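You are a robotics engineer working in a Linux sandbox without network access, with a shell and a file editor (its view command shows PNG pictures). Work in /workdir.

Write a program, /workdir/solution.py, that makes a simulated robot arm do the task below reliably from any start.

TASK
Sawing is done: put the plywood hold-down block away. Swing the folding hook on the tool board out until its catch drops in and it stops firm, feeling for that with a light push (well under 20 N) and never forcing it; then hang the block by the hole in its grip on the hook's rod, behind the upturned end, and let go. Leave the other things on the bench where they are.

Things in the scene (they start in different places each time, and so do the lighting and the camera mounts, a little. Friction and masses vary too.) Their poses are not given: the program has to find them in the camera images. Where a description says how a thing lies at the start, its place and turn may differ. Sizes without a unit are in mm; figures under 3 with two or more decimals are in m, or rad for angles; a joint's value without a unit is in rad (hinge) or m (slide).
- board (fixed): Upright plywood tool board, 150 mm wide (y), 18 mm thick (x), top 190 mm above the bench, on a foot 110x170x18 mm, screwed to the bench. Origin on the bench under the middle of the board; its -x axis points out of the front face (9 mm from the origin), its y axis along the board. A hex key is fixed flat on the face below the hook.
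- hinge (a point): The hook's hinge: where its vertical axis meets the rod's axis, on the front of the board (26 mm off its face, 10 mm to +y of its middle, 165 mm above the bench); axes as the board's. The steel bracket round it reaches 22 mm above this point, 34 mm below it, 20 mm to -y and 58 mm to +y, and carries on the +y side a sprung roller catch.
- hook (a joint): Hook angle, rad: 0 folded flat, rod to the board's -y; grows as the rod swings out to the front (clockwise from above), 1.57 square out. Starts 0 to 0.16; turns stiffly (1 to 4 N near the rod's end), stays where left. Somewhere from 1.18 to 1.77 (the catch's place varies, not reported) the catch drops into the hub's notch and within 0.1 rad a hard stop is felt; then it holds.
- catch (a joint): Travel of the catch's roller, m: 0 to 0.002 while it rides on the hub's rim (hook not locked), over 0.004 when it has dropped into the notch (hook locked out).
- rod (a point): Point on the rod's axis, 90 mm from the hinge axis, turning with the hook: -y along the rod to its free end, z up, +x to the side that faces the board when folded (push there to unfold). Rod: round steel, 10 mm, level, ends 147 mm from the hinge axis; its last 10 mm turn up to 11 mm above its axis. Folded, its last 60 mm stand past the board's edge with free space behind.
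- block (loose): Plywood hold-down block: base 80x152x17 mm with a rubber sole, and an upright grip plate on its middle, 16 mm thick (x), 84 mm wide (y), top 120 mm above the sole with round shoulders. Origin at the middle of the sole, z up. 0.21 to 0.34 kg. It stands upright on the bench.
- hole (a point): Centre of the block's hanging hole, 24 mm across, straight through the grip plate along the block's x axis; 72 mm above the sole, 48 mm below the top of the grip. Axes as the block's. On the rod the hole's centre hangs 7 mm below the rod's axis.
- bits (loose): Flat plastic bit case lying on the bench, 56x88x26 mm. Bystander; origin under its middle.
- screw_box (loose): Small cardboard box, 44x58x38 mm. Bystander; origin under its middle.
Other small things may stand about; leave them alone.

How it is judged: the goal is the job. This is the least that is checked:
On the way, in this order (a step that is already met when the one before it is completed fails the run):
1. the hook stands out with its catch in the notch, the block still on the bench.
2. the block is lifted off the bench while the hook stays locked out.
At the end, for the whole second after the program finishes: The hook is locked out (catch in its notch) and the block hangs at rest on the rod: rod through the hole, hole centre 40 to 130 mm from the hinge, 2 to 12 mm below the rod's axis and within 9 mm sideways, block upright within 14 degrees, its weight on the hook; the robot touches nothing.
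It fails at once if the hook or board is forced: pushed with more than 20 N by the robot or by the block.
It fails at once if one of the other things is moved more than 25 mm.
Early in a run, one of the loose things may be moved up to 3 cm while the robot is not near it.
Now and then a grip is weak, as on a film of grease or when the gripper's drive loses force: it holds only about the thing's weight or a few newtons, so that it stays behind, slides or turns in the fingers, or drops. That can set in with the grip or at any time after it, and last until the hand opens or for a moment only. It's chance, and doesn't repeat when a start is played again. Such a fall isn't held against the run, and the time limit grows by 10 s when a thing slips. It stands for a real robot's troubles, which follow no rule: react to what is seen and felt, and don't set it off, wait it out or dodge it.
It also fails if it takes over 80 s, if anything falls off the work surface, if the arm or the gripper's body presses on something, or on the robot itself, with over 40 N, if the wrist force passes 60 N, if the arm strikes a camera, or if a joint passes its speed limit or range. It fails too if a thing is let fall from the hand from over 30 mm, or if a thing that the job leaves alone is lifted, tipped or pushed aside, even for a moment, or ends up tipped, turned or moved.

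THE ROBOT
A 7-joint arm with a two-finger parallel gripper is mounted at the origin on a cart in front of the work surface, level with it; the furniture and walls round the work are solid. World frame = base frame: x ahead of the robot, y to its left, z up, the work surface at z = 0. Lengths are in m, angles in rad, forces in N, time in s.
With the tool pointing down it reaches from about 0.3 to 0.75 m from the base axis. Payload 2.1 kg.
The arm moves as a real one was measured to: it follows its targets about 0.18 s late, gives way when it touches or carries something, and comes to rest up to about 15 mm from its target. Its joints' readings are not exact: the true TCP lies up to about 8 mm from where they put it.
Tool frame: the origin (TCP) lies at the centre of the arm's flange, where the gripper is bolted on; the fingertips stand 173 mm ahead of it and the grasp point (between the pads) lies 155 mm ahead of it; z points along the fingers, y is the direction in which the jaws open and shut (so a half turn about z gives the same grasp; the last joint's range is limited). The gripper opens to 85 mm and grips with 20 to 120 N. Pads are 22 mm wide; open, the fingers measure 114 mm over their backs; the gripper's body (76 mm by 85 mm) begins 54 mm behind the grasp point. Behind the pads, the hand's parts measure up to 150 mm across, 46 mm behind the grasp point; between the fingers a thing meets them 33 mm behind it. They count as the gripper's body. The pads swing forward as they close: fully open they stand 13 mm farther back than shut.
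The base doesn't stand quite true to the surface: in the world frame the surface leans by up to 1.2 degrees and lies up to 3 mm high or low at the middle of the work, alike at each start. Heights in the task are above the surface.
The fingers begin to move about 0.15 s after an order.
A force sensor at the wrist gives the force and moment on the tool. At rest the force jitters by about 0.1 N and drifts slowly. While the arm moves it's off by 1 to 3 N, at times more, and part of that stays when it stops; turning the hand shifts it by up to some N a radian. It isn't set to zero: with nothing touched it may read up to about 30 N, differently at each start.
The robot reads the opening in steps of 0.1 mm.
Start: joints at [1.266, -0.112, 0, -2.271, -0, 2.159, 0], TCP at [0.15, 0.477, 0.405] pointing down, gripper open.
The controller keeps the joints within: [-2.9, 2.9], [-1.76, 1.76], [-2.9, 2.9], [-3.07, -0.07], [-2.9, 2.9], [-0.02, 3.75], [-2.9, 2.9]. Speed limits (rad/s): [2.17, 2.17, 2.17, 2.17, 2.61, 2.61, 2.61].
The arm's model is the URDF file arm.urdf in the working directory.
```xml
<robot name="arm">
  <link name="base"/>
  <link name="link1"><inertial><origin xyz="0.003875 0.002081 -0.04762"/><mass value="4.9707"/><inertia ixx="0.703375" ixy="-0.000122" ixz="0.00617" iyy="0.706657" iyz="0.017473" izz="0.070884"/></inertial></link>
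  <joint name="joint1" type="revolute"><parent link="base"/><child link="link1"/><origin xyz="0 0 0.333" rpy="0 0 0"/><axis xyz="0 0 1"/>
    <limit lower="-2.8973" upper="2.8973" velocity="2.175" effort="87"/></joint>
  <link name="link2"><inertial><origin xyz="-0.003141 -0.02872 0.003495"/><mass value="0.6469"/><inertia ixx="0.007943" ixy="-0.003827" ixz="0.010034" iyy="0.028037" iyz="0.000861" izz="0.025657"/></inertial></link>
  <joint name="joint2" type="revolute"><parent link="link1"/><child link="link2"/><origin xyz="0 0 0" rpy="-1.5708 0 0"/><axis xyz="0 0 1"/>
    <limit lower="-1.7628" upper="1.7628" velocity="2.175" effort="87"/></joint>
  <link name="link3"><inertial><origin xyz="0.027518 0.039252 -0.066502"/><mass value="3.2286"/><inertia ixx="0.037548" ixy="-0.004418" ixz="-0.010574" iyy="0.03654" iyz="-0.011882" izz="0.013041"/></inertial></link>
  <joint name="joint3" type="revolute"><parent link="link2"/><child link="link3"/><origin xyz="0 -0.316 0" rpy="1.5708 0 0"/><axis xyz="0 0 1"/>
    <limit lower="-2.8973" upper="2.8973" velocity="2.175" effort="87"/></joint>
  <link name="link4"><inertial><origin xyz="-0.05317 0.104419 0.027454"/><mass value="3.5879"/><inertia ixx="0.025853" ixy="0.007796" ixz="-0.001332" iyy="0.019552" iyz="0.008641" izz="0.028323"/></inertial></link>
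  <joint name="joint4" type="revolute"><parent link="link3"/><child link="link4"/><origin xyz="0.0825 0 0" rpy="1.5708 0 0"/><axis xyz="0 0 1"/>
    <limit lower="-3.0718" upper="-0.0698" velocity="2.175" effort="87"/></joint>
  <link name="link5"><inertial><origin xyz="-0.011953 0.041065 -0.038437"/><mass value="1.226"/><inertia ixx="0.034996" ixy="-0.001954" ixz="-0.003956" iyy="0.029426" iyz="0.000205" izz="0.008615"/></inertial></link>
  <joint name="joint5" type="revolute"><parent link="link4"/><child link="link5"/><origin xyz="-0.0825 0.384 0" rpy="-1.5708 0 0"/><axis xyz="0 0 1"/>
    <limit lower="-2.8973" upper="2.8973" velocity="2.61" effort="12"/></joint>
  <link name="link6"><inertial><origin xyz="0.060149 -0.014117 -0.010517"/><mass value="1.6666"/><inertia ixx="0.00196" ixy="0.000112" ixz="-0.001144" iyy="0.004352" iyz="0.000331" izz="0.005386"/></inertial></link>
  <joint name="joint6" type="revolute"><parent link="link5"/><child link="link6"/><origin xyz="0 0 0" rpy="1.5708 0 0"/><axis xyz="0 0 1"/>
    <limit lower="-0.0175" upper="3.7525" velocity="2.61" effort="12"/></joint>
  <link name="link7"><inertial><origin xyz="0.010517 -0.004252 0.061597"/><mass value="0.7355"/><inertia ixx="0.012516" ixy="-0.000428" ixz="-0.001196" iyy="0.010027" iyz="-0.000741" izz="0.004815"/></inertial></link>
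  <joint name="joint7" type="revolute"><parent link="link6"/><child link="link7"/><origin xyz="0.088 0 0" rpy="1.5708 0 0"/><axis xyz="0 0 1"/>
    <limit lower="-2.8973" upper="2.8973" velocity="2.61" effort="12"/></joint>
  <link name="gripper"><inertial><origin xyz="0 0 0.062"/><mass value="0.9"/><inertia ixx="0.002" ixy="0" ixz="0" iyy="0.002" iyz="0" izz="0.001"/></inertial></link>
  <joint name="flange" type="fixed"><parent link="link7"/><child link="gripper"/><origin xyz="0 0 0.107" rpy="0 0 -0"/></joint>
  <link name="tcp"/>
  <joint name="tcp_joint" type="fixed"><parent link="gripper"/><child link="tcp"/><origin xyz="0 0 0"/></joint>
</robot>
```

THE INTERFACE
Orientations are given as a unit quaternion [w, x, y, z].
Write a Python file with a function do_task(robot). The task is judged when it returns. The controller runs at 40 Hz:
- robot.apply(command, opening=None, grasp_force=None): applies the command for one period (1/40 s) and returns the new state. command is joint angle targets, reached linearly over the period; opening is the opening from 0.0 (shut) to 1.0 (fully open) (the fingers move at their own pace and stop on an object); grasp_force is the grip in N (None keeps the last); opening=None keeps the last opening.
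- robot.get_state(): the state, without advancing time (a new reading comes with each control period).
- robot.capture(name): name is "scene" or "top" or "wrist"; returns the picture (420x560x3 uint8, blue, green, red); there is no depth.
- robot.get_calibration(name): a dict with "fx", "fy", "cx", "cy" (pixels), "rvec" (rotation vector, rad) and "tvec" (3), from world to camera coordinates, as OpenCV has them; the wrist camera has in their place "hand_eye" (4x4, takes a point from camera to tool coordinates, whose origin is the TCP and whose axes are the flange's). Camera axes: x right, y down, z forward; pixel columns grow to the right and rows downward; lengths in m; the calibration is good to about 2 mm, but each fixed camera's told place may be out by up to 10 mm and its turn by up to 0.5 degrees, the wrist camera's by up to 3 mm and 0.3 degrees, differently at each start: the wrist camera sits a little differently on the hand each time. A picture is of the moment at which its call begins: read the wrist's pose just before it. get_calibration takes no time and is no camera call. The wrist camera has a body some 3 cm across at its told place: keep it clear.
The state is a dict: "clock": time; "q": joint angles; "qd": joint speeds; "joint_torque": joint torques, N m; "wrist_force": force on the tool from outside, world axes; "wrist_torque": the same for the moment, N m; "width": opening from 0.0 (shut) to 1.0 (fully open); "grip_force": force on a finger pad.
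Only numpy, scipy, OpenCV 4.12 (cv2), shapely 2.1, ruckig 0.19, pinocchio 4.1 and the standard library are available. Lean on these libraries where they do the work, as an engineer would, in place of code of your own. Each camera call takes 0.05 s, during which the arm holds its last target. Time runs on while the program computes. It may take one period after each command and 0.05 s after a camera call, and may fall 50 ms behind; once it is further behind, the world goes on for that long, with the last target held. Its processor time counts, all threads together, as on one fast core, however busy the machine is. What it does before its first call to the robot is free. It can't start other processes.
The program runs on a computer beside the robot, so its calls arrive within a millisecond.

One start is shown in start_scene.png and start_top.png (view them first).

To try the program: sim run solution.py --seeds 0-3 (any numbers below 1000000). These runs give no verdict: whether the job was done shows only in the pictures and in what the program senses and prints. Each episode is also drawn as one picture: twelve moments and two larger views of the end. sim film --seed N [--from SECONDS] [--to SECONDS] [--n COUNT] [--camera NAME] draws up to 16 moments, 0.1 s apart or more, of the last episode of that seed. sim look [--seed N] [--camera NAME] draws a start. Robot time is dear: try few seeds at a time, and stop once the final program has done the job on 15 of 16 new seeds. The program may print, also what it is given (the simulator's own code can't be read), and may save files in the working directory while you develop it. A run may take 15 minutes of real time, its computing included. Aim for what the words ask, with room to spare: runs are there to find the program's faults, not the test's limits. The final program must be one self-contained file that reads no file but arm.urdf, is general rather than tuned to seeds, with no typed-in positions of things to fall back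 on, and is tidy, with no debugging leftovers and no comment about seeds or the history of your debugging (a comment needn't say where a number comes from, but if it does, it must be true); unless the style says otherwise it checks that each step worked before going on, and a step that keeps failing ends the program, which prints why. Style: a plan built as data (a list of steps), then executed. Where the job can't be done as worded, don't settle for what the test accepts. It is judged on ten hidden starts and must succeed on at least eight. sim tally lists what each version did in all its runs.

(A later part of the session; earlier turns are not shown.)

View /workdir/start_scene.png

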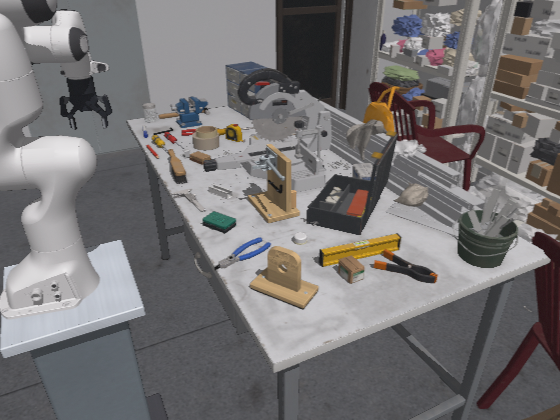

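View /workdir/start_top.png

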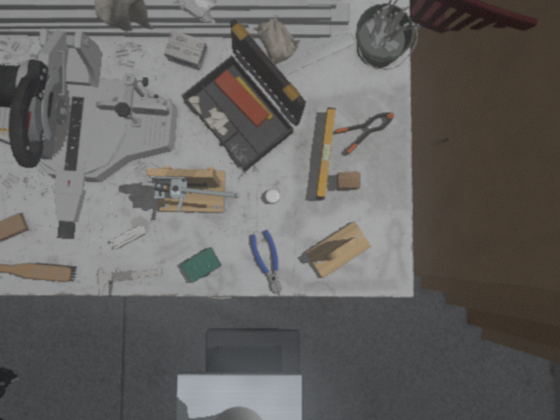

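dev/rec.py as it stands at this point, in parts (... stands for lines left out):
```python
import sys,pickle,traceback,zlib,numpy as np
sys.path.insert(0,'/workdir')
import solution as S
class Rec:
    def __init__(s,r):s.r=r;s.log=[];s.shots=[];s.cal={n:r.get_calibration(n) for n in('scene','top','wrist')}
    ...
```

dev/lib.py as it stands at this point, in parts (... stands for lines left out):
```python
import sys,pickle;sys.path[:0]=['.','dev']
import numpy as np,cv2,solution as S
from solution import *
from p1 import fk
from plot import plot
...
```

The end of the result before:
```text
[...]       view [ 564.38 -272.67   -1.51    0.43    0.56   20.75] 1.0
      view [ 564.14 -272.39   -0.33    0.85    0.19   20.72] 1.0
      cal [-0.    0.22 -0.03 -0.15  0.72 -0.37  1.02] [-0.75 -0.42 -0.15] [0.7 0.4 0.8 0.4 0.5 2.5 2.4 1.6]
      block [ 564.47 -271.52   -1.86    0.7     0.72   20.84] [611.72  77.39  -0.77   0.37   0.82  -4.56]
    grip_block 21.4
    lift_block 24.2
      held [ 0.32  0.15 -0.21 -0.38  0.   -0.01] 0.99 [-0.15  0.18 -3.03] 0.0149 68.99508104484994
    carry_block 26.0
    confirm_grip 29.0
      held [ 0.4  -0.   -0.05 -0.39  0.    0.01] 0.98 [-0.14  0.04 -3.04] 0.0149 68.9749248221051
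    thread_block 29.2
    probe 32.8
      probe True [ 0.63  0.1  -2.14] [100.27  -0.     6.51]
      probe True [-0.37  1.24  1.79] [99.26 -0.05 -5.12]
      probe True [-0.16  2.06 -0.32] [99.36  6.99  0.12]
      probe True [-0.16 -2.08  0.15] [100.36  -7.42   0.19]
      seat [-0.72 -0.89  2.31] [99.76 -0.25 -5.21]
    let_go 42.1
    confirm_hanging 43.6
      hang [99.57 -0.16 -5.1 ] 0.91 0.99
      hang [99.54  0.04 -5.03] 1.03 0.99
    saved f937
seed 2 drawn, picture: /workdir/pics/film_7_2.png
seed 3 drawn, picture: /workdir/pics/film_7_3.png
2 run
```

```bash
cd /workdir; cat > dev/full.py <<'E'
"""Swing a tool board's folding hook out to its catch and hang the hold-down block on it.

The top camera finds the board and the block roughly. The wrist camera then measures
them by their outlines, and the same pictures calibrate the joint readings and the
camera's mount. The hook's stop and the rod's contact with the block are felt.
The job itself is the list PLAN near the end of the file.
"""
import itertools
from collections import Counter, deque
from typing import Callable, NamedTuple

import cv2
import numpy as np
import pinocchio as pin
import ruckig
import shapely
from scipy.optimize import least_squares
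from scipy.spatial.transform import Rotation, Slerp

# The robot.
PERIOD = 1 / 40
GRASP_DEPTH = 0.155          # flange to grasp point
STROKE = 0.085

# The things.
HINGE = np.array([-0.035, 0.010, 0.165])   # in the board's frame
HOLE = np.array([0.0, 0.0, 0.072])         # in the block's frame
ROD_LENGTH = 0.147
PLATE_THICKNESS = 0.016
HANG_DROP = 0.007            # hole centre below the rod's axis, hanging
LOCK_RANGE = (1.18, 1.87)
ROLLER_DROPPED = 0.0227      # the roller is 25 mm from the hinge axis on the rim, about 20 mm in the notch

# Forces.
STOP_RISE = 5.0              # this much above the hook's sliding friction is its stop
PUSH_LIMIT = 11.0
TOUCH_LIMIT = 5.0            # block against rod
BUMP_LIMIT = 7.0             # fingers against something
COLLISION_LIMIT = 14.0       # ends any move
GRIP_FORCE = 70.0

# Swinging the hook.
PUSH_RADIUS = 0.115
FORK_OPENING = 0.030
CLEAR_HEIGHT = 0.235         # with the grasp point this high the fingers pass over the board

# Hanging the block.
GRIP_HEIGHT = 0.110          # grasp point above the sole; the fingertips stay clear of the hole
GRIP_OPENING = 0.045
ACROSS = -np.pi / 2          # the hand's yaw on the block: jaws across the grip plate
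LEAN = 0.9                   # slant at which the hand reaches in under the rod
STANDOFF = ROD_LENGTH + 0.022
PAST_TIP = 0.120
HANG_RADIUS = 0.100
THREAD_HEIGHT = 0.0035       # hole centre above the rod's axis while the upturned end passes through
AIMS = ((0.0, 0.0), (0.0, 0.003), (0.0, -0.003), (0.004, 0.0), (-0.004, 0.0))   # side, up; next after a miss
SLIP_NOTICED = 0.0015

# Fitting outlines.
EDGE_INSET = 0.3             # pixels by which plywood's edges show inside their true place
FAIR_FIT, GOOD_FIT = 0.6, 0.85
LOOSELY = (0.02, 0.02, 0.02, 0.15, 0.15, 0.15, 0.05)
IN_THE_PADS = (0.002, 0.01, 0.02, 0.15, 0.005, 0.01, 0.05)
ON_THE_ROD = (0.01, 0.005, 0.005, 0.1, 0.1, 0.1, 0.05)
ANGLE_ONLY = (1e-5,) * 6 + (0.05,)


class StepFailed(Exception):
    """A step did not do what it should; the message says how."""


def require(condition, reason):
    if not condition:
        raise StepFailed(reason)


E
python3 - <<'E'
s=open('solution.py').read()
mid=s[s.index("# ---------------------------------------------------------------- frames"):s.index("# ---------------------------------------------------------------- steps")]
def rep(a,b):
    global mid
    assert mid.count(a)==1,a
    mid=mid.replace(a,b)
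rep('''def hand_at(''','''def upright(pose):
    """The same place on a level bench, with that of the two opposite headings which faces away."""
    yaw = heading(pose)
    return turned((*pose[:2, 3], 0.0), yaw - np.pi * np.round(yaw / np.pi))


def raised(pose, height):
    return transform((0, 0, height)) @ pose


def hand_at(''')
rep('''def match(''','''def best_fit(view, model, guesses, spread, angle=0.0):
    """The first good fit from a series of starting poses, or else the best."""
    fits = []
    for guess in guesses:
        fits.append(fit([view], model, guess, spread, angle))
        if fits[-1].support > GOOD_FIT:
            break
    return max(fits, key=lambda f: f.support)


def match(''')
rep('''        request.current_position, request.target_position = [0.0], [max(length, 1e-4)]
''','''        length = max(abs(length), 1e-4)
        request.current_position, request.target_position = [0.0], [length]
''')
rep("[0][0] / max(length, 1e-4)","[0][0] / length")
rep('''                return True
        return False
''','''                return True
            if np.linalg.norm(self.force) > COLLISION_LIMIT and t > 0.3:
                self.halt()
                raise StepFailed('the hand ran into something')
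        return False
''')
rep('''        request = ruckig.InputParameter(1)
        length = max(abs(length), 1e-4)
''','''        length = max(abs(length), 1e-4)
        request = ruckig.InputParameter(1)
''')
rep('''        self.move(transform((0, 0, max(0.0, z - self.goal[2, 3]))) @ self.goal, speed)
''','''        if self.goal[2, 3] < z:
            self.move(raised(self.goal, z - self.goal[2, 3]), speed)
''')
tail='''# ---------------------------------------------------------------- steps

class Job:
    """What is known so far, and the steps that act on it."""

    def __init__(self, robot):
        self.arm = Arm(robot)
        self.calibration = Calibration(self.arm)
        self.board = None
        self.angle = 0.08        # the hook's; at first the middle of its folded range
        self.block = None        # where the block was last out of the hand
        self.places = 0          # how many resting places of the block have been measured
        self.home = None         # the first of them: a free patch of bench
        self.held = None         # the block in the hand's frame
        self.misses = 0

    # -- geometry and senses

    @property
    def hook(self):
        return hook_frame(self.board, self.angle)

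    @property
    def carried(self):
        return self.arm.goal @ self.held

    def hole_place(self, block):
        """The hole's distance along the rod, to its side and above it."""
        side, along, height = place(np.linalg.inv(self.hook) @ block, HOLE)
        return -along, side, height

    def block_at(self, radius, side=0.0, height=THREAD_HEIGHT):
        """The upright block, square to the rod, with its hole at a given place."""
        return self.hook @ turned((side, -radius, height), np.pi / 2) @ transform(-HOLE)

    def way_in(self, block):
        """A pose beyond the rod's end, on the side where `block` is."""
        return self.block_at(STANDOFF + 0.015, np.clip(self.hole_place(block)[1], -0.07, 0.07))

    def fork(self, angle, height=0.004):
        """Pose of the hand with a finger on each side of the rod."""
        return hand_at(hook_frame(self.board, angle), (0, -PUSH_RADIUS, height), np.pi / 2)

    def bumped(self):
        return np.linalg.norm(self.arm.force) > BUMP_LIMIT

    def touched(self):
        return np.linalg.norm(self.arm.force) > TOUCH_LIMIT

    def dropped(self):
        return self.arm.gap < PLATE_THICKNESS / 2

    def hide_board(self, view):
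        solids = [place(self.hook if part.kind == 'rod' else self.board, part.points) for part in BOARD]
        view.hide(*solids)
        view.wood[view.shadow(solids) > 0] = 0
        return view

    def survey(self, thing, model, pose, stations, turns, radius):
        """Look at a thing from each station and refine the calibration; returns its pose and the views."""
        views = []
        for station in stations:
            self.arm.move(station(pose))
            view = self.arm.look()
            if model is BLOCK:
                self.hide_board(view)
            if not views:
                _, pose = best_match(view, model, [pose], turns, radius)
            # A block that has fallen may rest aslant on something.
            slants = SLANTS if model is BLOCK else [np.eye(4)]
            guesses = (match(view, model, pose @ slant, 0.015)[1] for slant in slants)
            found = best_fit(view, model, itertools.chain([pose] if views else [], guesses), LOOSELY, self.angle)
            print('  view', show(found.pose), round(found.support, 2))  #DBG
            if found.support > FAIR_FIT:
                self.calibration.add(thing, view, found)
                views.append(view)
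                pose = found.pose
        require(len(views) >= 2, f'the {thing} does not match its pictures')
        self.calibration.adjust()
        self.board = self.calibration.poses['board']
        for view in views:
            view.mount(self.arm.camera(view.joints))
        return self.calibration.poses[thing], views

    def measure_angle(self, views):
        angle = rod_angle(views, self.board, self.angle + np.arange(-0.16, 0.161, 0.01))
        rod = fit(views, BOARD, self.board, ANGLE_ONLY, angle, ('rod',), (3, 2, 2))
        print('  hook', show(self.board), np.r_[self.angle, rod.angle, rod.support], np.array([roller_radius(v, self.board) or 0 for v in views]) * 1e3)  #DBG
        require(rod.support > 0.4, 'the rod does not match its pictures')
        self.angle = rod.angle

    def measure_slip(self):
        """Look at the block in the hand; returns how far its hole has moved there (infinite if unseen)."""
        view = self.hide_board(self.arm.look())
        hand = self.arm.hand
        pivot = transform((0, 0, GRIP_HEIGHT))
        guesses = (hand @ self.held @ pivot @ transform((0, 0, -sink), (turn, 0, 0)) @ np.linalg.inv(pivot)
                   for turn in (0.0, -0.12, 0.12, -0.3, 0.3) for sink in (0.0, 0.015))
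        found = best_fit(view, BLOCK, guesses, IN_THE_PADS)
        held = np.linalg.inv(hand) @ found.pose
        print('  held', show(transform(-HOLE) @ np.linalg.inv(self.held) @ held @ transform(HOLE)), round(found.support, 2), self.arm.force, round(self.arm.gap, 4), round(self.arm.state['grip_force']))  #DBG
        if found.support < FAIR_FIT:
            return np.inf
        dx, _, dz = place(held, HOLE) - place(self.held, HOLE)
        if np.hypot(dx, dz) > SLIP_NOTICED:
            self.held = held
        return np.hypot(dx, dz)

    # -- finding things

    def find_board(self):
        score, self.board = search_bench(self.arm.overview(), BOARD, np.linspace(-0.6, 0.6, 7))
        print('  top board', round(score, 2), show(self.board))  #DBG
        require(score > 0.35, 'no tool board in sight')

    def find_block(self):
        score, block = search_bench(self.hide_board(self.arm.overview()), BLOCK, np.linspace(-1.45, 1.45, 12))
        print('  top block', round(score, 2), show(block))  #DBG
        require(score > 0.45, 'no upright block in sight')
        self.block = block

    def stand_aside(self):
        """Take the arm out of the top camera's view of the bench."""
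        self.arm.rise_to(0.33)
        self.arm.move(hand_at(np.eye(4), (0.25, 0.30, 0.33), -0.7))

    def rise_clear(self):
        self.arm.rise_to(CLEAR_HEIGHT)

    # -- the hook

    def measure_hook(self):
        self.arm.opening = FORK_OPENING
        stations = [lambda board, p=p: hand_at(upright(board), p, np.pi / 2)
                    for p in ((-0.16, 0.02, 0.31), (-0.08, -0.02, 0.28))]
        _, views = self.survey('board', BOARD, self.board, stations, np.linspace(-0.2, 0.2, 9), 0.05)
        self.measure_angle(views)

    def straddle_rod(self):
        self.arm.move(self.fork(self.angle, 0.05))
        self.arm.tare()
        require(not self.arm.move(self.fork(self.angle), 0.08, self.bumped), 'the fingers met the rod from above')

    def swing_hook(self):
        """Push the rod round, slowly where the catch may come, until the force rises at the stop."""
        arm = self.arm
        slack = (FORK_OPENING / 2 - 0.005) / PUSH_RADIUS   # the fork leads the rod by its play
        pushes = []

        def push_along(start, end, speed, limit):
            def resisted():
                x, y, _ = place(np.linalg.inv(hook_frame(self.board, 0.0)), arm.hand[:3, 3])
                self.angle = np.arctan2(-x, -y) - slack
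                pushes.append(arm.force @ self.hook[:3, 0])
                return pushes[-1] > limit

            return arm.follow(lambda s: self.fork(start + s * (end - start)),
                              (end - start) * PUSH_RADIUS, speed, resisted)

        near_catch = max(LOCK_RANGE[0] - 0.05 + slack, self.angle)
        require(not push_along(self.angle, near_catch, 0.055, PUSH_LIMIT), 'the hook jams before its catch')
        sliding = np.clip(np.median(pushes[-25:]), 2.5, PUSH_LIMIT - STOP_RISE)
        stopped = push_along(near_catch, LOCK_RANGE[1] + 0.08 + slack, 0.022, sliding + STOP_RISE)
        print('  swing', np.r_[sliding, max(pushes), self.angle])  #DBG
        require(stopped, 'no stop was felt')
        return f'stop felt at {self.angle:.2f} rad with {pushes[-1]:.1f} N'

    def leave_rod(self):
        self.arm.move(self.fork(self.angle, 0.01), 0.06)
        self.rise_clear()

    def confirm_lock(self):
        stations = [lambda board, x=x: hand_at(hook_frame(board, self.angle), (x, -0.06, 0.085), 0.0)
                    for x in (0.0, 0.06, 0.115)]
        _, views = self.survey('board', BOARD, self.board, stations, [0.0], 0.02)
        self.measure_angle(views)
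        radii = [r for r in (roller_radius(view, self.board) for view in views[:2]) if r]
        require(radii, "the catch's roller is not in sight")
        require(self.angle > LOCK_RANGE[0] - 0.03 and np.mean(radii) < ROLLER_DROPPED,
                'the catch is not in its notch')
        return f'hook at {self.angle:.2f} rad, roller {1000 * np.mean(radii):.1f} mm from the hinge'

    # -- the block

    def measure_block(self):
        self.arm.opening = GRIP_OPENING
        self.places += 1
        stations = [lambda block, p=p: hand_at(upright(block), p, ACROSS)
                    for p in ((-0.04, -0.06, 0.28), (-0.10, -0.06, CLEAR_HEIGHT), (0.0, -0.02, CLEAR_HEIGHT))]
        block, _ = self.survey(f'block at place {self.places}', BLOCK, upright(self.block), stations,
                               np.linspace(-0.8, 0.8, 17), 0.10)
        print('  block', show(block), show(self.board))  #DBG
        require(block[2, 3] < 0.045 and tilt(block) < 0.6, 'the block does not stand on the bench')
        self.block = block if block[0, 0] > 0 else block @ turned((0, 0, 0), np.pi)
        if self.home is None:
            self.home = self.block

    def confirm_headroom(self):
        hand = place(self.block, box((-0.075, 0.075), (-0.042, 0.042), (0.15, 0.18)))
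        rod = place(self.hook, [(0, 0, 0), (0, -ROD_LENGTH, 0)])
        require(shapely.MultiPoint(hand[:, :2]).convex_hull.distance(shapely.LineString(rod[:, :2])) > 0.012,
                'the rod is in the way of the hand')

    def close_on(self, grip, run_in):
        arm = self.arm
        arm.move(grip @ transform((0, 0, -run_in)))
        arm.tare()
        require(not arm.move(grip, 0.08, self.bumped), 'the fingers met something on the way in')
        arm.tare()
        self.held = np.linalg.inv(arm.hand) @ self.block
        arm.set_fingers(0.0)
        require(abs(arm.gap - PLATE_THICKNESS) < 0.003, 'the fingers did not close on the grip plate')

    def grip_block(self):
        self.close_on(hand_at(self.block, (0, 0, GRIP_HEIGHT), ACROSS), 0.04)

    def carry_to(self, block, speed, until=lambda: False):
        """Move the held block to a pose; returns True if `until` cut the move short."""
        stopped = self.arm.move(block @ np.linalg.inv(self.held), speed, lambda: self.dropped() or until())
        require(not self.dropped(), 'the block fell from the fingers')
        return stopped

    def raise_block(self):
        self.carry_to(raised(self.carried, self.block_at(STANDOFF)[2, 3] - self.carried[2, 3]), 0.2)

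    def lift_block(self):
        self.carry_to(raised(self.carried, 0.02), 0.08)
        require(self.measure_slip() < 2 * SLIP_NOTICED, 'the block slid in the fingers')
        self.raise_block()

    def carry_block(self):
        self.carry_to(self.way_in(self.carried), 0.25)
        self.carry_to(self.block_at(STANDOFF), 0.12)
        self.misses = 0

    def confirm_grip(self):
        """A block that has shifted a little and then stays put is hung as it now sits."""
        slip = self.measure_slip()
        require(not self.dropped(), 'the block fell from the fingers')
        if slip < SLIP_NOTICED:
            return None
        self.misses = 0
        if self.hole_place(self.carried)[0] > ROD_LENGTH:
            require(self.measure_slip() < SLIP_NOTICED, 'the block keeps sliding in the fingers')
            _, side, height = np.linalg.inv(self.held)[:3, 3]
            require(height < GRIP_HEIGHT + 0.014 and abs(side) < 0.02 and tilt(self.held) > np.pi - 0.3,
                    'the block has slid too far in the fingers')
        return f'the block has slipped by {1000 * slip:.0f} mm; allowing for it'

    def thread_block(self):
        """Pass the hole over the upturned end, from in front of it or from part of the way on."""
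        side, up = AIMS[self.misses % len(AIMS)]
        height = THREAD_HEIGHT + up
        radius = self.hole_place(self.carried)[0]
        self.misses += 1
        if radius > ROD_LENGTH:
            self.carry_to(self.block_at(STANDOFF, side, height), 0.04)
        self.arm.tare()
        if radius > PAST_TIP:
            require(not self.carry_to(self.block_at(min(radius, STANDOFF), side, height), 0.015, self.touched)
                    if radius <= ROD_LENGTH else True, 'the block is caught on the rod')
            require(not self.carry_to(self.block_at(PAST_TIP, side, height), 0.025, self.touched),
                    'the block met the rod')
        require(not self.carry_to(self.block_at(HANG_RADIUS, height=0.0), 0.035, self.touched),
                'the block rubs on the rod')

    def ease_off(self):
        radius, side, height = self.hole_place(self.carried)
        self.carry_to(self.block_at(radius + 0.002, side, height), 0.02)

    def seat_block(self):
        """Lower the block until the rod takes its weight."""
        self.arm.tare()
        self.arm.move(self.block_at(HANG_RADIUS, height=-HANG_DROP - 0.003) @ np.linalg.inv(self.held), 0.01,
                      lambda: self.arm.force[2] > 1.8)
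        print('  seat', self.arm.force, np.array(self.hole_place(self.arm.hand @ self.held)) * 1000)  #DBG

    def let_go(self):
        if self.held is not None:
            self.block, self.held = self.carried, None
        self.arm.set_fingers(GRIP_OPENING)
        self.arm.move(self.arm.goal @ transform((0, 0, -0.05)), 0.12)
        self.rise_clear()

    def see_hanging(self):
        guesses = (self.block_at(r, height=-HANG_DROP) for r in (HANG_RADIUS, 0.085, 0.115))
        found = best_fit(self.hide_board(self.arm.look()), BLOCK, guesses, ON_THE_ROD)
        radius, side, height = self.hole_place(found.pose)
        print('  hang', np.r_[radius, side, height] * 1e3, np.degrees(tilt(found.pose)).round(2), round(found.support, 2))  #DBG
        require(found.support > FAIR_FIT and 0.05 < radius < 0.128 and abs(side) < 0.008
                and abs(height + HANG_DROP) < 0.005 and tilt(found.pose) < 0.2,
                'the block is not hanging on the rod')
        return found.pose

    def confirm_hanging(self):
        self.arm.move(hand_at(self.hook, (0.05, -0.10, 0.11), 0.0))
        soles = []
        for _ in range(12):
            block = self.see_hanging()
            soles.append(block[:2, 3])
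            if len(soles) >= 4 and np.ptp(soles[-4:], axis=0).max() < 0.0008:
                radius, side, height = 1000 * np.array(self.hole_place(block))
                return (f'hole {radius:.0f} mm from the hinge, {-height:.1f} mm below the rod and '
                        f'{abs(side):.1f} mm aside; block {np.degrees(tilt(block)):.1f} degrees from upright')
        raise StepFailed('the block keeps swinging')

    # -- after a slip or a fall

    def set_block_down(self):
        """Stand a block that is still in the fingers on the spot just left, or else on its first one."""
        if self.held is None or self.dropped():
            return
        spot = self.block
        if np.linalg.norm((self.carried - spot)[:3, 3]) > 0.04:
            spot = self.home
            self.raise_block()
            if abs(self.hole_place(self.carried)[1]) < 0.05:
                self.carry_to(self.way_in(spot), 0.12)
            self.carry_to(raised(spot, 0.09), 0.25)
            self.carry_to(raised(spot, 0.04), 0.2)
        self.arm.tare()
        self.carry_to(raised(spot, -0.003), 0.035, lambda: self.arm.force[2] > 4.0)

    def draw_block_out(self):
        """Grip a block that stands under the rod with the hand aslant, and draw it out sideways."""
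        outward = self.hook[:3, 0] * (1 if self.hole_place(self.block)[1] > -0.02 else -1)
        grip = hand_at(self.block, (0, 0, GRIP_HEIGHT), ACROSS)
        grip = grip @ transform(rotvec=(0, -LEAN * np.sign(grip[:3, 0] @ outward), 0))
        above = grip @ transform((0, 0, -0.09))
        self.arm.move(raised(above, CLEAR_HEIGHT - above[2, 3]))
        self.close_on(grip, 0.09)
        self.carry_to(raised(self.carried, 0.012), 0.06)
        self.carry_to(raised(transform(0.08 * outward) @ self.carried, 0.025), 0.08)


# ---------------------------------------------------------------- the plan

class Step(NamedTuple):
    """If `action` fails, the `recovery` actions run and the plan goes on at `resume` (or this step)."""
    name: str
    action: Callable
    recovery: tuple = ()
    resume: str = ''
    tries: int = 3


PUT_BACK = (Job.set_block_down, Job.let_go)

PLAN = [
    Step('find the board', Job.find_board),
    Step('find the block', Job.find_block),
    Step('measure the hook', Job.measure_hook),
    Step('straddle the rod', Job.straddle_rod, (Job.rise_clear,), 'measure the hook'),
    Step('swing the hook out', Job.swing_hook, (Job.leave_rod,), 'measure the hook'),
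    Step('leave the rod', Job.leave_rod),
    Step('confirm the lock', Job.confirm_lock, resume='straddle the rod'),
    Step('measure the block', Job.measure_block, (Job.stand_aside, Job.find_block)),
    Step('confirm headroom', Job.confirm_headroom, (Job.draw_block_out, *PUT_BACK), 'measure the block'),
    Step('grip the block', Job.grip_block, (Job.let_go,), 'measure the block'),
    Step('lift the block', Job.lift_block, PUT_BACK, 'measure the block', tries=4),
    Step('carry it to the rod', Job.carry_block, PUT_BACK, 'measure the block'),
    Step('confirm the grip', Job.confirm_grip, PUT_BACK, 'measure the block'),
    Step('thread it on', Job.thread_block, (Job.ease_off,), 'confirm the grip', tries=7),
    Step('seat it on the rod', Job.seat_block),
    Step('let go', Job.let_go),
    Step('confirm it hangs', Job.confirm_hanging, resume='measure the block'),
]


def execute(plan, job):
    names = [step.name for step in plan]
    failures = Counter()
    index = 0

    def report(name, text):
        print(f"{job.arm.state['clock']:5.1f} s  {name}: {text}")

    while index < len(plan):
        step = plan[index]
        try:
            outcome = step.action(job)
        except StepFailed as reason:
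            report(step.name, f'failed, {reason}')
            failures[step.name] += 1
            if failures[step.name] >= step.tries:
                print(f'Giving up: "{step.name}" failed {step.tries} times; {reason}.')
                return
            for action in step.recovery:
                try:
                    action(job)
                except StepFailed as setback:
                    report(step.name, f'while recovering, {setback}')
            index = names.index(step.resume or step.name)
        else:
            if outcome:
                report(step.name, outcome)
            index += 1
    print('The hook is locked out and the block hangs on it.')


def show(p):  #DBG
    return np.r_[p[:3, 3] * 1e3, np.degrees(Rotation.from_matrix(p[:3, :3]).as_euler('xyz'))].round(2)  #DBG
#DBG
#DBG
def do_task(robot):
    np.set_printoptions(precision=2, suppress=True, linewidth=190)  #DBG
    execute(PLAN, Job(robot))
'''
rep('''    def hide(self, *solids):
        hulls = [cv2.convexHull(self.project(s).astype(np.float32))[:, 0] for s in solids]
        self.hidden |= paint(self.hidden.shape, hulls)
''','''    def silhouette(self, solids):
        hulls = [cv2.convexHull(self.project(s).astype(np.float32))[:, 0] for s in solids]
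        return paint(self.hidden.shape, hulls)
''')
rep("view.hide(*(place(self.flange(q), solid) for solid in fingers))","view.hidden |= view.silhouette(place(self.flange(q), solid) for solid in fingers)")
rep('''    Part('wood', grip_plate()),
]
''','''    Part('wood', grip_plate()),
]
SLANTS = [np.eye(4)] + [transform((0, 0, 0.012), tip)
                        for tip in ((0.18, 0, 0), (-0.18, 0, 0), (0, 0.3, 0), (0, -0.3, 0))]
''')
tail=tail.replace('''        solids = [place(self.hook if part.kind == 'rod' else self.board, part.points) for part in BOARD]
        view.hide(*solids)
        view.wood[view.shadow(solids) > 0] = 0
''','''        mask = view.silhouette(place(self.hook if p.kind == 'rod' else self.board, p.points) for p in BOARD)
        view.hidden |= mask
        view.wood[mask > 0] = 0
''').replace('''        self.arm.tare()
        if radius > PAST_TIP:
            require(not self.carry_to(self.block_at(min(radius, STANDOFF), side, height), 0.015, self.touched)
                    if radius <= ROD_LENGTH else True, 'the block is caught on the rod')
            require(not self.carry_to(self.block_at(PAST_TIP, side, height), 0.025, self.touched),
                    'the block met the rod')
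        require(not self.carry_to(self.block_at(HANG_RADIUS, height=0.0), 0.035, self.touched),
                'the block rubs on the rod')
''','''            radius = STANDOFF
        self.arm.tare()
        path = [self.block_at(r, side, height) for r in (radius, PAST_TIP) if radius > PAST_TIP]
        for pose in path + [self.block_at(HANG_RADIUS, height=0.0)]:
            require(not self.carry_to(pose, 0.025, self.touched), 'the block met the rod')
''')
open('dev/full.py','a').write(mid+tail)
E
sed -i 's/^import solution as S/sys.path.insert(0,"\/workdir\/dev");import full as S/' dev/rec.py
sed -i 's/solution as S/full as S/; s/from solution import/from full import/' dev/lib.py
cat > dev/mk.sh <<'E'
grep -v '#DBG' /workdir/dev/full.py > /workdir/solution.py
E
sh dev/mk.sh
for s in $(seq 12 41); do sim look --seed $s --camera top >/dev/null; done; ls pics | wc -l
cat > dev/t10.py <<'E'
from lib import *
import glob,time
d=load('dee8');ims=[]
for i in list(range(7,19))+list(range(20,50)):
    im=cv2.imread(f'pics/look_{i}.png');c=d['cal']['top']
    v=View(im,c,np.linalg.inv(transform(c['tvec'],c['rvec'])))
    t=time.time();s,b=search_bench(v,BOARD,np.linspace(-.6,.6,7))
    v.wood[v.silhouette(place(b,p.points) for p in BOARD[:4])>0]=0
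    s2,k=search_bench(v,BLOCK,np.linspace(-1.45,1.45,12));print(i,round(s,2),show(b)[[0,1,5]],round(s2,2),show(k)[[0,1,5]],round(time.time()-t,2))
    for m,p in((BOARD[:2],b),(BLOCK,k)):
        for o,_ in outlines(v,m,p,0):cv2.polylines(im,[o.round().astype(np.int32)],True,(0,0,255))
    ims.append(im[130:310,120:450])
grid(ims,6)
E
python3 dev/t10.py
```

View /workdir/m1.png

```text
55
7 0.76 [627.08  66.99 -14.32] 0.91 [ 531.64 -334.39   19.79] 0.33
8 0.79 [634.74 132.13  11.46] 0.91 [ 483.58 -235.81  -16.93] 0.31
9 0.76 [658.28 111.14  -8.59] 0.92 [ 598.55 -291.63   28.39] 0.32
10 0.72 [634.88  85.11  -2.86] 0.89 [ 570.21 -252.84   22.66] 0.32
11 0.78 [595.88 123.99 -11.46] 0.91 [ 536.77 -316.54   19.79] 0.3
12 0.77 [611.4  124.15 -11.46] 0.9 [ 501.45 -248.74  -32.03] 0.3
13 0.61 [603.64 129.22  -5.73] 0.87 [ 473.36 -299.53  -16.93] 0.29
14 0.78 [595.89 134.29  -5.73] 0.92 [ 565.05 -283.56   13.28] 0.29
15 0.73 [637.36 160.56   8.59] 0.89 [ 577.91 -309.36   -1.04] 0.3
16 0.77 [652.99   5.21   5.73] 0.9 [ 529.11 -239.66   -4.69] 0.3
17 0.74 [582.99 167.62  11.46] 0.87 [ 498.9  -241.05    4.69] 0.29
18 0.75 [601.07 147.23 -11.46] 0.93 [ 468.26 -340.29    1.82] 0.29
20 0.8 [637.5  118.68 -11.46] 0.89 [ 450.46 -253.38   -1.04] 0.29
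21 0.27 [671.16 153.21   0.  ] 0.31 [ 557.32 -301.42  -31.25] 0.3
22 0.78 [632.24  33.49   8.59] 0.92 [ 458.1  -202.43   13.28] 0.29
23 0.56 [ 509.11 -279.5    31.51] 0.42 [521.21 120.65  19.79] 0.31
24 0.78 [634.89  95.43   2.86] 0.89 [ 529.12 -219.17   32.03] 0.3
25 0.72 [663.39   0.09  -2.86] 0.92 [ 552.19 -298.8   -10.42] 0.29
26 0.7 [650.49 116.23 -14.32] 0.87 [ 511.7  -202.78  -16.93] 0.3
27 0.76 [645.12 129.66 -11.46] 0.89 [ 565.04 -291.26   37.76] 0.3
28 0.79 [580.4  152.14   0.  ] 0.89 [ 521.45 -170.47    7.55] 0.3
29 0.7 [559.77 136.47 -14.32] 0.88 [ 488.68 -251.18   16.93] 0.29
30 0.79 [619.26   2.5    2.86] 0.79 [ 580.46 -340.18   -7.55] 0.29
31 0.79 [658.14 153.06 -14.32] 0.9 [ 509.13 -213.     19.79] 0.29
32 0.74 [647.76 -36.09   0.  ] 0.51 [ 531.66 -290.88    7.55] 0.3
33 0.65 [632.3  105.73  -2.86] 0.86 [ 511.69 -233.48   -4.69] 0.29
34 0.73 [647.89 121.37   5.73] 0.87 [ 453.   -271.25  -25.52] 0.3
35 0.72 [650.33 137.47  -5.73] 0.88 [ 453.01 -207.5    10.42] 0.31
36 0.79 [621.79 160.37 -11.46] 0.92 [ 529.59 -295.07   13.28] 0.3
37 0.84 [619.34 103.03  -5.73] 0.9 [ 442.84 -245.66    4.69] 0.3
38 0.79 [647.77 -25.77   0.  ] 0.88 [ 547.05 -293.62   -1.04] 0.3
39 0.66 [655.64  67.2    0.  ] 0.87 [ 475.91 -286.8    -7.55] 0.3
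40 0.74 [637.36 165.72  -5.73] 0.86 [ 565.06 -265.61   -1.82] 0.29
41 0.78 [621.75 101.04  -8.59] 0.87 [ 468.28 -230.57   14.06] 0.29
42 0.56 [ 572.75 -309.3   -22.92] 0.37 [632.11  93.4   77.35] 0.3
43 0.66 [580.39 134.12  11.46] 0.9 [ 493.77 -284.44   28.39] 0.3
44 0.8 [629.54 126.92  -2.86] 0.91 [ 460.63 -296.83  -25.52] 0.31
45 0.79 [637.46  74.81   2.86] 0.89 [ 445.38 -255.88  -32.03] 0.29
46 0.74 [624.47  33.45   2.86] 0.9 [ 503.98 -357.31    4.69] 0.29
47 0.76 [616.75 108.16  -5.73] 0.9 [ 491.21 -322.73   19.79] 0.29
48 0.76 [637.49 105.78 -14.32] 0.92 [ 516.76 -360.06    4.69] 0.3
49 0.79 [619.2  157.76   8.59] 0.91 [ 509.11 -279.5    -1.04] 0.29
```

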